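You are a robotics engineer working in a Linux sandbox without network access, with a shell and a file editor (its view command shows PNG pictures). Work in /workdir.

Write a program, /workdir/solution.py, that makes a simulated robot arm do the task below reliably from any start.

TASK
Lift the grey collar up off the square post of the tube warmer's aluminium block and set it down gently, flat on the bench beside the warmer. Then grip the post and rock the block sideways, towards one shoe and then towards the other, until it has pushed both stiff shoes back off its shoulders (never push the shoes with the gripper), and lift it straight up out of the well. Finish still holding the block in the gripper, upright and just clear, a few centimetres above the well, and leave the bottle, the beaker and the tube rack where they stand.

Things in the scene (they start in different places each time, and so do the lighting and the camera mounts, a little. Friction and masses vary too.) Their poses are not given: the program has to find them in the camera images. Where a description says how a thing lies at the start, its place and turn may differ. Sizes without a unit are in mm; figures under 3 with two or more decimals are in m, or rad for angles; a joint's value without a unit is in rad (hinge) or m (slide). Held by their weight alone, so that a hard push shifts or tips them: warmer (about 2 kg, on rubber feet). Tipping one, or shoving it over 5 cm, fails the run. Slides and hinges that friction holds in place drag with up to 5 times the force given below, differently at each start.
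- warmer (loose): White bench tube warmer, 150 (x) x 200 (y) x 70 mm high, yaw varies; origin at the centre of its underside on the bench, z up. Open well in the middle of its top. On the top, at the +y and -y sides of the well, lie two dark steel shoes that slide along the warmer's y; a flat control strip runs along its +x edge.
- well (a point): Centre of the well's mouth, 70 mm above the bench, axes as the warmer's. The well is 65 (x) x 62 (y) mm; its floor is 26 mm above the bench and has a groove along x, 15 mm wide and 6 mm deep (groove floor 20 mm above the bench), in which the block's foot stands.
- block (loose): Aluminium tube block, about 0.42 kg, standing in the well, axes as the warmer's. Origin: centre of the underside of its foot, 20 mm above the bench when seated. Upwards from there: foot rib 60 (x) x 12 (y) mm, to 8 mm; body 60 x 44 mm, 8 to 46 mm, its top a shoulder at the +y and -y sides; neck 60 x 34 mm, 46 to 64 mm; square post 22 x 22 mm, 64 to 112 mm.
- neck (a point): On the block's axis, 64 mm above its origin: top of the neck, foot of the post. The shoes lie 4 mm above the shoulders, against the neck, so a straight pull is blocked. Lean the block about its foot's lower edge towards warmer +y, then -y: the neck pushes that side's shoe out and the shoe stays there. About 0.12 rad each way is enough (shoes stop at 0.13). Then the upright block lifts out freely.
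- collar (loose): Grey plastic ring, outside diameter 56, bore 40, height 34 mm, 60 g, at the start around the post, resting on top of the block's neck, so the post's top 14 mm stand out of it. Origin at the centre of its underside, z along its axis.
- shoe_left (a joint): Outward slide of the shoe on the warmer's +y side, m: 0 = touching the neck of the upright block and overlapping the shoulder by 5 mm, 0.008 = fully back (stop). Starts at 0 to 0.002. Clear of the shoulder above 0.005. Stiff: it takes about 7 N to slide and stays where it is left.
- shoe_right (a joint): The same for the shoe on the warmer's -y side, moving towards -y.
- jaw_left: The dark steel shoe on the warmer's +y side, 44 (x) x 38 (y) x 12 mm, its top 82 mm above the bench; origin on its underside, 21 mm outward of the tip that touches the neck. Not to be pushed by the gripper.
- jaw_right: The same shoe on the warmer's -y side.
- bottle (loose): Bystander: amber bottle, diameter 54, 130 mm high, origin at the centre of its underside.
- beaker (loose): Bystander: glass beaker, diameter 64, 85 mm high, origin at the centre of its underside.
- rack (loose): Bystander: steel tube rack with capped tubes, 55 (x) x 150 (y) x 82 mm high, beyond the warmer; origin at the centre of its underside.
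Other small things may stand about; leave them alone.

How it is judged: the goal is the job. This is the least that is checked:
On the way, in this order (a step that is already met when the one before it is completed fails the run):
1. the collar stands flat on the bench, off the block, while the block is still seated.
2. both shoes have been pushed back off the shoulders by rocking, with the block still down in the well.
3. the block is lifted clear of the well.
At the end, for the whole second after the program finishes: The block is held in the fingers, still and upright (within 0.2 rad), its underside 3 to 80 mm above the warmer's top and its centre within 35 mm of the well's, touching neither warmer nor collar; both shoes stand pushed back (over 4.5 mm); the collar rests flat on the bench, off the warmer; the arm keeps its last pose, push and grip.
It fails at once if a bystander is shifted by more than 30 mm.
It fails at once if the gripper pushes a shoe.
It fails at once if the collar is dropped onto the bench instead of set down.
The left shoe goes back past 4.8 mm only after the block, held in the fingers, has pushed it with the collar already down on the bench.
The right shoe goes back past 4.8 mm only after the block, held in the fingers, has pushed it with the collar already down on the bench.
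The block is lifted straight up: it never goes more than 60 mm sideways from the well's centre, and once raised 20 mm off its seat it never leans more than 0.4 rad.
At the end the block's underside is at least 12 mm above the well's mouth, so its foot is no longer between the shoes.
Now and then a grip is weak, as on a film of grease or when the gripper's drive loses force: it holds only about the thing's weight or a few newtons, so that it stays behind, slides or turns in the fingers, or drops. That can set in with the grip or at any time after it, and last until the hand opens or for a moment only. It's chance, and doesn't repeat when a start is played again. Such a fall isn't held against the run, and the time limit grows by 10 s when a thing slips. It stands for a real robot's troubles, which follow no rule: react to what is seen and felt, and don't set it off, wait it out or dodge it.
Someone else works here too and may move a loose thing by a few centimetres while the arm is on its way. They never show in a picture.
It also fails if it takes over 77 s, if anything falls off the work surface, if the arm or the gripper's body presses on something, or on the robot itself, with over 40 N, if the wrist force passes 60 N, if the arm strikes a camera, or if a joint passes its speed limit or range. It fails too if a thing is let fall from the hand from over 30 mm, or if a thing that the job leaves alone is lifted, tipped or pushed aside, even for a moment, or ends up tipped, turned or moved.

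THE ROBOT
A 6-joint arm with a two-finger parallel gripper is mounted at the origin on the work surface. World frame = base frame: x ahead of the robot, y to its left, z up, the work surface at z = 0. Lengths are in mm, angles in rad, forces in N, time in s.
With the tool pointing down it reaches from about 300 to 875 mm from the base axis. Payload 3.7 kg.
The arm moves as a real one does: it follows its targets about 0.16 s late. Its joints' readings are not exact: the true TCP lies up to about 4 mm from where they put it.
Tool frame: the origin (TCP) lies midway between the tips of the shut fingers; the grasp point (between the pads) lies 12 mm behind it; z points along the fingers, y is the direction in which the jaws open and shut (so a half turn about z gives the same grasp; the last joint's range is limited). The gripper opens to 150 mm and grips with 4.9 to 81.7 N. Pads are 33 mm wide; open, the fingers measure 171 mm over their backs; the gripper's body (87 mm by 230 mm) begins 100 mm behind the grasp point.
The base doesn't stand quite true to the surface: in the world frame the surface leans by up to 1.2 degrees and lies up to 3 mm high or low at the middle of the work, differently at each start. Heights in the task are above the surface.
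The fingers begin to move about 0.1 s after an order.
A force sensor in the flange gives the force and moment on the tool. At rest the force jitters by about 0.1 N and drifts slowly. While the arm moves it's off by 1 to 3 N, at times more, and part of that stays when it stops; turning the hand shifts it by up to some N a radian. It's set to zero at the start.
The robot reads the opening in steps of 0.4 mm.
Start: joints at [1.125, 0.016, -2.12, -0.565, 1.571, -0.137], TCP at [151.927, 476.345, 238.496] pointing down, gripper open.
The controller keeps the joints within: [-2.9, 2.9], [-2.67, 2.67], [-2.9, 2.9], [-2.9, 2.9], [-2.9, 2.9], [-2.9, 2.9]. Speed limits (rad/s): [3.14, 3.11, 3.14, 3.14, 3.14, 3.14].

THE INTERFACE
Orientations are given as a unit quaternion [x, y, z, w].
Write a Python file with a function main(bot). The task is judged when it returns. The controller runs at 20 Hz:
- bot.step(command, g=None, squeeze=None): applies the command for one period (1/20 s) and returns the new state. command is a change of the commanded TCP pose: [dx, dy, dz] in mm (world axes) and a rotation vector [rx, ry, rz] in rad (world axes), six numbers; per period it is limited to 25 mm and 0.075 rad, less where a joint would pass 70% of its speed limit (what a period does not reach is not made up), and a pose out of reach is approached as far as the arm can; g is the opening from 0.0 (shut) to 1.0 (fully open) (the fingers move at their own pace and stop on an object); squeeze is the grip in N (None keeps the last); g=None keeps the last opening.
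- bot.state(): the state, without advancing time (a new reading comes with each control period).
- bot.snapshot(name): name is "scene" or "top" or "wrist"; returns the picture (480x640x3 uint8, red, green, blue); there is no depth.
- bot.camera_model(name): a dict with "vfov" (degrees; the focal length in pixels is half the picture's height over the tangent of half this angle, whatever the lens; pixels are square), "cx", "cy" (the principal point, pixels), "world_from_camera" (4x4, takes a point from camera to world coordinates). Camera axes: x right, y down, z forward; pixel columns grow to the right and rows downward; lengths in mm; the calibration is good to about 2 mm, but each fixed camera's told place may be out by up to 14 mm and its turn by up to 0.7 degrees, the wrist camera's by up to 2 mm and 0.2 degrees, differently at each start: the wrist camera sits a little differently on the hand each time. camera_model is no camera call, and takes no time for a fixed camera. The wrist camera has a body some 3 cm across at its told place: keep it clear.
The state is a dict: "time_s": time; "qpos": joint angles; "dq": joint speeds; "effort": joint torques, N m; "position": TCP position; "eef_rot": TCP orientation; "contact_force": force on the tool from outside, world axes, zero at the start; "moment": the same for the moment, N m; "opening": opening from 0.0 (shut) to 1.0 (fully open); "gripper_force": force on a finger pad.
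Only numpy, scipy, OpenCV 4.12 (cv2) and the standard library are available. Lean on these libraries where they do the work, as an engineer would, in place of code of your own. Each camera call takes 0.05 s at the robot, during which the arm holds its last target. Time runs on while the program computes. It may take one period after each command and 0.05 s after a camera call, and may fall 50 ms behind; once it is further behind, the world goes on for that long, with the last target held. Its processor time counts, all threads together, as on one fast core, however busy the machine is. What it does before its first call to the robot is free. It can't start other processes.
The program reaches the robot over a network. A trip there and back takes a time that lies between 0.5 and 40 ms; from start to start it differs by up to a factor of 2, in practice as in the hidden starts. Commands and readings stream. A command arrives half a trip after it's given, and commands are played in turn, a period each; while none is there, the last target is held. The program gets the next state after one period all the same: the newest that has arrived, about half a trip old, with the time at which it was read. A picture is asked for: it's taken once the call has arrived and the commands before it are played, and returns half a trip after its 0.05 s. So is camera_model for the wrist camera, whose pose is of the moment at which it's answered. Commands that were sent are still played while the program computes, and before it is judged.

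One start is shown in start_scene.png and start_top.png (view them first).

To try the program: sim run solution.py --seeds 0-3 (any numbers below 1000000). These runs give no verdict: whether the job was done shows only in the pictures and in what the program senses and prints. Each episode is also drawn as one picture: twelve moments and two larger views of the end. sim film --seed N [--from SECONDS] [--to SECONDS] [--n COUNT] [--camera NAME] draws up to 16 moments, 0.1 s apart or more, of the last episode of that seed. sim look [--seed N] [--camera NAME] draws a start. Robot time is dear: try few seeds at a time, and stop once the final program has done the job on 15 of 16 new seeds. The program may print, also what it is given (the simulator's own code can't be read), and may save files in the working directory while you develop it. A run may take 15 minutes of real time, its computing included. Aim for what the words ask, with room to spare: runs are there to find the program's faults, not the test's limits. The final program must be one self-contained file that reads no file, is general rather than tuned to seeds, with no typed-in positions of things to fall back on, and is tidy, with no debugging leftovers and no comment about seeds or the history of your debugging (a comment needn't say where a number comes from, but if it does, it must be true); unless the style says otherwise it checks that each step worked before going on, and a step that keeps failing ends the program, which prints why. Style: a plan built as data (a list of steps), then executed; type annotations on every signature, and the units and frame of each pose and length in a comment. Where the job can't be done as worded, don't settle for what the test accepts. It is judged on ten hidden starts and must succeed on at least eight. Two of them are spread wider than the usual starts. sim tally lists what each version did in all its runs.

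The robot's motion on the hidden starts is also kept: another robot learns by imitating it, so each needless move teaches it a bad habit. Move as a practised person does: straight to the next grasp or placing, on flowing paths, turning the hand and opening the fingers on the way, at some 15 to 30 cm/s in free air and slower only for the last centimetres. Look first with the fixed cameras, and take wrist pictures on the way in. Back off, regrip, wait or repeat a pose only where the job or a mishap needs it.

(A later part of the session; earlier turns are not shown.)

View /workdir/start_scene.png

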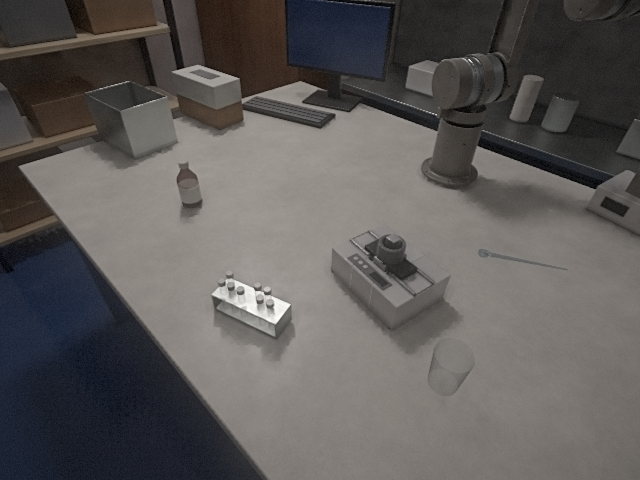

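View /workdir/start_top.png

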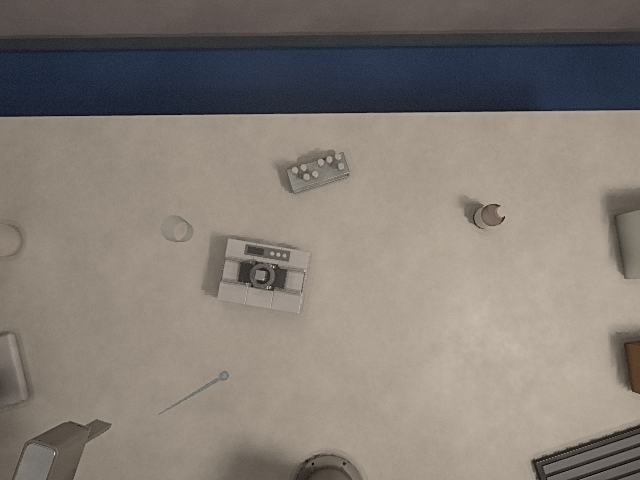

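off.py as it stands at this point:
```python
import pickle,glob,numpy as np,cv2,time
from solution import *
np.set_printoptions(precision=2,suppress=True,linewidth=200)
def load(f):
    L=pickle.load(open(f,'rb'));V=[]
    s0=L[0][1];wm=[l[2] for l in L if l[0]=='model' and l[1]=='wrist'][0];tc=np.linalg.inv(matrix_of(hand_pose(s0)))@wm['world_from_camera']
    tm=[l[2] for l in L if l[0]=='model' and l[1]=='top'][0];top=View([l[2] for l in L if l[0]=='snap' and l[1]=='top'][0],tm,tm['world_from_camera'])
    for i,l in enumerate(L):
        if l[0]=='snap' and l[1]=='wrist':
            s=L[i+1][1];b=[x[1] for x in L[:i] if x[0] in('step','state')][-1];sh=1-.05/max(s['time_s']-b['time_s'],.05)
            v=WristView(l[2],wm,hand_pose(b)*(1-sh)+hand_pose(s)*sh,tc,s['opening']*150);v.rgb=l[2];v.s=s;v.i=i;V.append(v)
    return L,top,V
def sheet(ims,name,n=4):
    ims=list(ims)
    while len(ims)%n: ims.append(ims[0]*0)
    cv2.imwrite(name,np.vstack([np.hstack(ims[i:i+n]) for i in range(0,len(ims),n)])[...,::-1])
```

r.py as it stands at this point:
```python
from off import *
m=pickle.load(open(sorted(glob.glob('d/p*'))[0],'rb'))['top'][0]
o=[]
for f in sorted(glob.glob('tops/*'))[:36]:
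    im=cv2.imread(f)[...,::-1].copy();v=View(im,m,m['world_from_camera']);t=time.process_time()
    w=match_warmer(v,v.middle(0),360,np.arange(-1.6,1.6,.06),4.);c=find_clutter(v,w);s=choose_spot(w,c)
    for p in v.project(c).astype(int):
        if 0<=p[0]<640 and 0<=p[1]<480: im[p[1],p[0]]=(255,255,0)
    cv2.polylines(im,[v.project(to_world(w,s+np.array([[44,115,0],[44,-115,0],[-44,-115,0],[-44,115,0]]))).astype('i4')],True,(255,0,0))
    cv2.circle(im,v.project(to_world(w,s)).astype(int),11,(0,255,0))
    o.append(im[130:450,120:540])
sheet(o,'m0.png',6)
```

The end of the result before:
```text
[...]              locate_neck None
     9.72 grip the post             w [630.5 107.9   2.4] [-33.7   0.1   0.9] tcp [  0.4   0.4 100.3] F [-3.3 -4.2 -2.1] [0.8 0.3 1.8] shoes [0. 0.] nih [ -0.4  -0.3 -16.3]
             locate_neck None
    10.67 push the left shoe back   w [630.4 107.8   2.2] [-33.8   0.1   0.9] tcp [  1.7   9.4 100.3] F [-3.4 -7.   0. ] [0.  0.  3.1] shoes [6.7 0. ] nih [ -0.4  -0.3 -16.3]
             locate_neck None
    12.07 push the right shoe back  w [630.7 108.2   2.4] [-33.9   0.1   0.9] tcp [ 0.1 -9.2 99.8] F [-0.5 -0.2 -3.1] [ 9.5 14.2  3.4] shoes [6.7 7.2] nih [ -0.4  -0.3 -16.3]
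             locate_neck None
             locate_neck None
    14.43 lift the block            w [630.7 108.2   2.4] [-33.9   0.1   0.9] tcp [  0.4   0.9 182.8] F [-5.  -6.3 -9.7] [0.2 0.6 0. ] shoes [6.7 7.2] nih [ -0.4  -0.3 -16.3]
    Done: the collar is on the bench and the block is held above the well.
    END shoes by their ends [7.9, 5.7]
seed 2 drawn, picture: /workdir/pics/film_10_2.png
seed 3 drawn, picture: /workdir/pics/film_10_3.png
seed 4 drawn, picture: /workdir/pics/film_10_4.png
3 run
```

```bash
cd /workdir; ls d; cat > r.py <<'E'
from off import *
o=[]
for f in sorted(glob.glob('d/s*')):
  L,top,V=load(f)
  for k in (3,7,8,-3,-1):
    v=V[k];im=v.rgb.copy();im[cv2.Canny(v.clear*255,50,50)>0]=(255,0,0);o.append(cv2.resize(im[170:430,130:450],None,fx=1.5,fy=1.5))
sheet(o,'m0.png',5)
L,top,V=load(glob.glob('d/s439*')[0]);c=L[0][1]['position'].copy()
for k,l in enumerate([l for l in L if l[0]=='step']):
    c+=l[2][:3];s=l[1]
    if 6.4<s['time_s']<8.4 or (10.5<s['time_s']<15.2 and k%2): print(round(s['time_s'],2),c,s['position'],round(hand_pose(s)[4],3),s['contact_force'],s['moment'],round(s['opening']*150,1))
E
python3 r.py
```

View /workdir/m0.png

```text
h548.pkl
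h616.pkl
p1799216104132.pkl
p1799216104172.pkl
r1799216608718.pkl
r1799216609340.pkl
r1799216610567.pkl
s439_1799217353.pkl
s456_1799217359.pkl
s630_1799217350.pkl
6.41 [ 450.1  -207.13   26.53] [ 449.35 -206.45   30.71] 0.01 [ 0.95 -0.79 -1.74] [-0.04  0.   -0.01] 56.0
6.46 [ 450.1  -207.13   25.83] [ 449.45 -206.51   28.81] 0.01 [ 0.42 -1.66 -1.08] [-0.04  0.   -0.01] 56.0
6.51 [ 450.1  -207.13   25.13] [ 449.77 -206.69   27.94] 0.009 [ 0.19 -1.59 -0.55] [-0.05  0.   -0.01] 56.0
6.56 [ 450.1  -207.13   24.43] [ 450.13 -206.91   27.49] 0.009 [ 0.16 -1.39 -0.45] [-0.05 -0.   -0.01] 56.0
6.61 [ 450.1  -207.13   23.73] [ 450.43 -207.12   27.11] 0.008 [ 0.38 -1.24 -0.2 ] [-0.05  0.   -0.01] 56.0
6.66 [ 450.1  -207.13   23.03] [ 450.53 -207.19   26.61] 0.007 [ 0.2  -0.78 -0.44] [-0.05 -0.   -0.01] 56.0
6.71 [ 450.1  -207.13   22.33] [ 450.62 -207.23   25.98] 0.007 [ 0.15 -1.16 -0.58] [-0.05  0.   -0.01] 56.0
6.76 [ 450.1  -207.13   21.63] [ 450.57 -207.2    25.21] 0.007 [ 0.55 -0.93 -0.44] [-0.04  0.   -0.01] 56.0
6.81 [ 450.1  -207.13   20.93] [ 450.51 -207.15   24.38] 0.007 [ 0.3  -1.21 -0.47] [-0.04  0.01 -0.01] 56.0
6.86 [ 450.1  -207.13   20.23] [ 450.42 -207.12   23.55] 0.008 [ 0.02 -1.13 -0.89] [-0.05  0.01 -0.01] 56.0
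6.91 [ 450.1  -207.13   19.53] [ 450.34 -207.07   22.72] 0.008 [ 0.34 -1.57 -0.6 ] [-0.04  0.01 -0.01] 56.0
6.96 [ 450.1  -207.13   18.83] [ 450.36 -207.04   21.95] 0.008 [ 0.11 -1.14 -0.59] [-0.04  0.01 -0.01] 56.0
7.01 [ 450.1  -207.13   18.13] [ 450.29 -207.     21.16] 0.008 [ 0.43 -1.67 -0.78] [-0.05 -0.   -0.01] 56.0
7.06 [ 450.1  -207.13   17.43] [ 450.25 -206.97   20.38] 0.008 [ 0.41 -1.71 -0.45] [-0.05  0.01 -0.01] 56.0
7.11 [ 450.1  -207.13   16.73] [ 450.28 -206.92   19.67] 0.008 [ 0.37 -1.63 -0.68] [-0.05  0.01 -0.01] 56.0
7.16 [ 450.1  -207.13   16.03] [ 450.3  -206.89   18.95] 0.008 [ 0.21 -1.84 -0.75] [-0.05  0.   -0.01] 56.0
7.21 [ 450.1  -207.13   15.33] [ 450.3  -206.82   18.24] 0.008 [ 0.38 -1.4  -0.68] [-0.04  0.   -0.01] 56.0
7.26 [ 450.1  -207.13   14.63] [ 450.33 -206.76   17.5 ] 0.008 [ 0.46 -1.73 -0.91] [-0.04  0.   -0.02] 56.0
7.31 [ 450.1  -207.13   13.93] [ 450.35 -206.73   16.81] 0.008 [ 0.12 -2.   -1.07] [-0.04  0.   -0.01] 56.0
7.36 [ 450.1  -207.13   13.23] [ 450.35 -206.69   16.1 ] 0.008 [ 0.06 -1.63 -1.02] [-0.04  0.02 -0.02] 56.0
7.41 [ 450.1  -207.13   12.53] [ 450.34 -206.67   15.37] 0.008 [ 0.22 -1.48 -1.06] [-0.04  0.01 -0.01] 56.0
7.46 [ 450.1  -207.13   11.83] [ 450.35 -206.66   14.66] 0.008 [-0.11 -1.59 -0.88] [-0.04  0.01 -0.02] 56.0
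7.51 [ 450.1  -207.13   11.13] [ 450.39 -206.66   13.99] 0.008 [ 0.4  -1.71 -1.18] [-0.04  0.01 -0.01] 56.0
7.56 [ 450.1  -207.13   10.43] [ 450.37 -206.65   13.29] 0.008 [ 0.45 -1.77 -0.94] [-0.05  0.   -0.02] 56.0
7.61 [ 450.1  -207.13    9.73] [ 450.37 -206.64   12.57] 0.008 [ 0.22 -1.65 -0.66] [-0.05 -0.   -0.01] 56.0
7.66 [ 450.1  -207.13    9.03] [ 450.39 -206.65   11.9 ] 0.008 [ 0.17 -1.81 -0.78] [-0.05  0.01 -0.01] 56.0
7.71 [ 450.1  -207.13    8.33] [ 450.34 -206.63   11.16] 0.008 [ 0.28 -1.6  -0.52] [-0.04  0.   -0.01] 56.0
7.76 [ 450.1  -207.13    7.63] [ 450.38 -206.67   10.5 ] 0.008 [ 0.13 -1.6  -0.66] [-0.04  0.01 -0.01] 56.0
7.81 [ 450.1  -207.13    6.93] [ 450.41 -206.66    9.81] 0.008 [-0.04 -2.07 -0.59] [-0.04  0.01 -0.02] 56.0
7.86 [ 450.1  -207.13    6.23] [ 450.33 -206.62    9.06] 0.008 [ 0.07 -1.76 -0.65] [-0.04  0.01 -0.02] 56.0
7.91 [ 450.1  -207.13    5.53] [ 450.35 -206.64    8.37] 0.008 [ 0.17 -1.63 -0.59] [-0.05  0.01 -0.01] 56.0
7.96 [ 450.1  -207.13    4.83] [ 450.58 -206.79    7.9 ] 0.008 [-1.38 -0.71  9.42] [ 0.17  0.36 -0.  ] 56.0
8.01 [ 450.34 -206.96    6.37] [ 451.14 -207.12    7.87] 0.007 [-2.29 -0.43 13.39] [ 0.42  0.55 -0.  ] 56.0
8.06 [ 450.58 -206.79    7.9 ] [ 451.42 -207.27    7.84] 0.006 [-2.27 -0.65 15.53] [ 0.43  0.61 -0.  ] 56.0
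8.11 [ 450.58 -206.79    7.9 ] [ 450.99 -206.86    7.38] 0.007 [ 1.22 -2.26  0.82] [-0.1  -0.07 -0.02] 60.1
8.16 [ 450.58 -206.79    7.9 ] [ 450.46 -206.35    7.04] 0.008 [ 0.   -1.64 -0.68] [-0.04  0.02 -0.01] 67.1
8.21 [ 450.58 -206.79    9.13] [ 450.3  -206.06    7.21] 0.009 [-0.21 -1.88 -0.85] [-0.04  0.02 -0.02] 75.3
8.26 [ 450.58 -206.79   12.64] [ 450.27 -205.97    7.62] 0.009 [-0.26 -1.37 -0.34] [-0.05 -0.01 -0.01] 80.9
8.31 [ 450.58 -206.79   18.16] [ 450.01 -205.72    8.33] 0.01 [ 0.16 -1.71 -0.61] [-0.05 -0.   -0.02] 82.8
8.36 [ 450.58 -206.79   25.41] [ 449.59 -205.45   10.02] 0.01 [ 0.55 -1.68 -1.1 ] [-0.04  0.01 -0.01] 83.6
10.51 [437.61 -33.04  94.75] [437.28 -32.79  95.5 ] 0.009 [-0.25 -1.41 -0.22] [-0.04  0.01 -0.01] 56.0
10.61 [437.61 -33.04  94.75] [438.02 -32.81  95.98] 0.008 [ 0.11 -1.55 -0.3 ] [-0.04  0.01 -0.02] 45.1
10.71 [437.61 -33.04  94.75] [438.27 -32.75  96.16] 0.008 [ 0.13 -1.49 -0.09] [-0.04  0.   -0.01] 28.3
10.81 [437.61 -33.04  94.75] [438.26 -32.82  96.17] 0.007 [-0.06 -1.67  0.44] [-0.09  0.03 -0.01] 21.6
10.96 [437.61 -32.51  94.77] [438.34 -32.8   96.15] 0.007 [-1.75 -2.17  4.26] [-0.18  0.47 -0.  ] 21.6
11.06 [437.61 -31.14  94.81] [438.42 -32.68  96.17] 0.003 [-0.76 -2.92  3.76] [-0.32  0.17  0.02] 21.6
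11.16 [437.61 -29.22  94.86] [438.44 -32.32  96.19] -0.009 [ 0.35 -5.99  2.81] [-1.11 -0.06  0.01] 21.6
11.26 [437.62 -27.04  94.93] [438.35 -31.74  96.24] -0.029 [  1.35 -10.97   1.33] [-2.16 -0.31  0.02] 21.6
11.36 [437.62 -24.91  94.99] [438.28 -29.94  96.23] -0.05 [  0.72 -10.97   2.48] [-2.35 -0.16 -0.01] 21.6
11.46 [437.62 -23.12  95.04] [438.2  -27.61  96.2 ] -0.072 [ -0.33 -10.54   2.78] [-2.08 -0.03 -0.05] 21.6
11.56 [437.62 -21.97  95.07] [438.06 -25.44  96.13] -0.091 [  0.46 -10.19   2.25] [-2.06 -0.11 -0.07] 21.6
11.66 [437.62 -21.71  95.08] [438.03 -23.89  96.13] -0.106 [  0.23 -10.59   3.42] [-2.07  0.03 -0.1 ] 21.6
11.76 [437.62 -21.71  95.08] [438.03 -23.17  96.19] -0.114 [ -0.54 -10.79   3.67] [-2.13  0.17 -0.13] 21.6
11.92 [437.6  -21.04  95.07] [437.99 -22.96  96.21] -0.117 [ -0.24 -10.49   3.29] [-1.99  0.15 -0.09] 21.6
12.02 [437.56 -19.59  95.05] [437.94 -22.76  96.21] -0.119 [ -0.22 -11.05   2.83] [-2.13  0.11 -0.07] 21.6
12.12 [437.52 -18.15  95.03] [437.97 -22.15  96.31] -0.123 [  0.04 -11.44   3.12] [-2.32  0.07 -0.07] 21.6
12.22 [437.5  -17.54  95.02] [438.   -20.48  96.31] -0.126 [ -0.53 -10.81   4.16] [-2.1   0.12 -0.08] 21.6
12.32 [437.5  -17.54  95.02] [438.06 -19.5   96.34] -0.129 [ -0.26 -10.86   4.11] [-2.2   0.15 -0.09] 21.6
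12.47 [437.51 -17.64  95.02] [438.04 -19.13  96.36] -0.131 [ -0.26 -11.36   4.14] [-2.21  0.14 -0.08] 21.6
12.57 [437.57 -18.42  95.01] [438.05 -19.14  96.36] -0.131 [ -0.33 -11.16   4.43] [-2.23  0.15 -0.08] 21.6
12.67 [437.67 -19.85  95.01] [438.22 -19.24  96.26] -0.126 [-1.77 -9.91  9.52] [-2.35  0.49 -0.12] 21.6
12.77 [437.82 -21.79  95.  ] [438.4  -19.62  96.1 ] -0.111 [-0.7  -7.94 10.  ] [-1.79  0.18 -0.08] 21.6
12.87 [437.99 -24.1   94.99] [438.72 -20.26  96.03] -0.089 [-0.95 -3.6  11.21] [-0.99  0.21 -0.05] 21.6
12.97 [438.18 -26.64  94.98] [438.99 -22.19  96.13] -0.065 [-0.99 -3.47 12.97] [-0.92  0.54 -0.07] 21.6
13.07 [438.38 -29.27  94.96] [439.19 -24.52  96.16] -0.037 [-2.38 -3.03 14.13] [-0.71  0.7  -0.05] 21.6
13.17 [438.57 -31.86  94.95] [439.42 -26.96  96.14] -0.007 [-2.65 -2.94 14.08] [-0.56  0.73 -0.01] 21.6
13.27 [438.75 -34.27  94.94] [439.62 -29.45  96.08] 0.023 [-3.52 -2.82 14.09] [-0.32  0.79 -0.  ] 21.6
13.37 [438.9  -36.36  94.93] [440.   -31.53  96.18] 0.053 [-1.83  0.84 15.4 ] [ 0.57  0.62 -0.  ] 21.6
13.47 [439.02 -37.98  94.92] [440.33 -33.08  96.24] 0.081 [-2.06  2.7  15.62] [0.74 0.75 0.01] 21.6
13.57 [439.1  -39.01  94.92] [440.46 -34.87  96.25] 0.102 [-3.03  2.74 14.38] [0.82 0.74 0.04] 21.6
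13.67 [439.12 -39.31  94.92] [440.51 -36.15  96.19] 0.118 [-2.24  2.76 14.7 ] [0.91 0.72 0.07] 21.6
13.77 [439.12 -39.31  94.92] [440.61 -36.83  96.21] 0.126 [-2.69  2.39 14.81] [0.94 0.67 0.07] 21.6
13.92 [439.11 -39.07  94.95] [440.58 -37.02  96.17] 0.129 [-2.22  2.5  14.94] [0.81 0.66 0.05] 21.6
14.02 [438.98 -37.38  95.2 ] [440.58 -37.06  96.19] 0.128 [-2.    2.5  14.63] [0.91 0.56 0.05] 21.6
14.12 [438.79 -34.75  95.59] [440.23 -36.67  96.32] 0.115 [ 0.35 -0.15  3.06] [ 0.31 -0.19 -0.03] 21.6
14.22 [438.58 -31.92  96.  ] [439.5  -35.2   96.36] 0.09 [ 1.19 -1.31  1.56] [-0.   -0.31 -0.04] 21.6
14.32 [438.42 -29.67  96.34] [438.78 -32.63  96.32] 0.06 [ 1.24 -1.97  0.25] [-0.23 -0.29 -0.03] 21.6
14.42 [438.35 -28.75  96.47] [438.11 -29.84  96.26] 0.033 [ 0.67 -1.82 -0.9 ] [-0.22 -0.19 -0.03] 21.6
14.52 [438.33 -28.76  98.08] [437.74 -28.24  96.27] 0.016 [ 0.65 -2.6  -3.55] [-0.52 -0.25 -0.06] 21.6
14.62 [438.25 -28.8  102.54] [437.38 -27.85  96.62] 0.011 [ 1.07 -2.73 -5.43] [-0.41 -0.17 -0.05] 21.6
14.72 [438.14 -28.86 109.28] [436.43 -27.87  99.04] 0.01 [-0.67 -1.91 -6.01] [-0.26  0.04 -0.03] 21.6
14.82 [438.   -28.93 117.73] [437.08 -28.01 105.39] 0.01 [ 0.02 -1.69 -5.41] [-0.03 -0.02 -0.01] 21.6
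14.92 [437.84 -29.01 127.31] [437.58 -28.13 113.54] 0.009 [-0.11 -2.28 -6.24] [-0.05 -0.01 -0.02] 21.6
15.02 [437.67 -29.09 137.46] [437.53 -28.12 122.54] 0.009 [-0.4  -2.28 -5.9 ] [-0.05  0.01 -0.02] 21.6
15.12 [437.5  -29.17 147.62] [437.52 -28.1  132.41] 0.009 [ 1.15 -1.4  -4.9 ] [-0.05  0.   -0.01] 21.6
```

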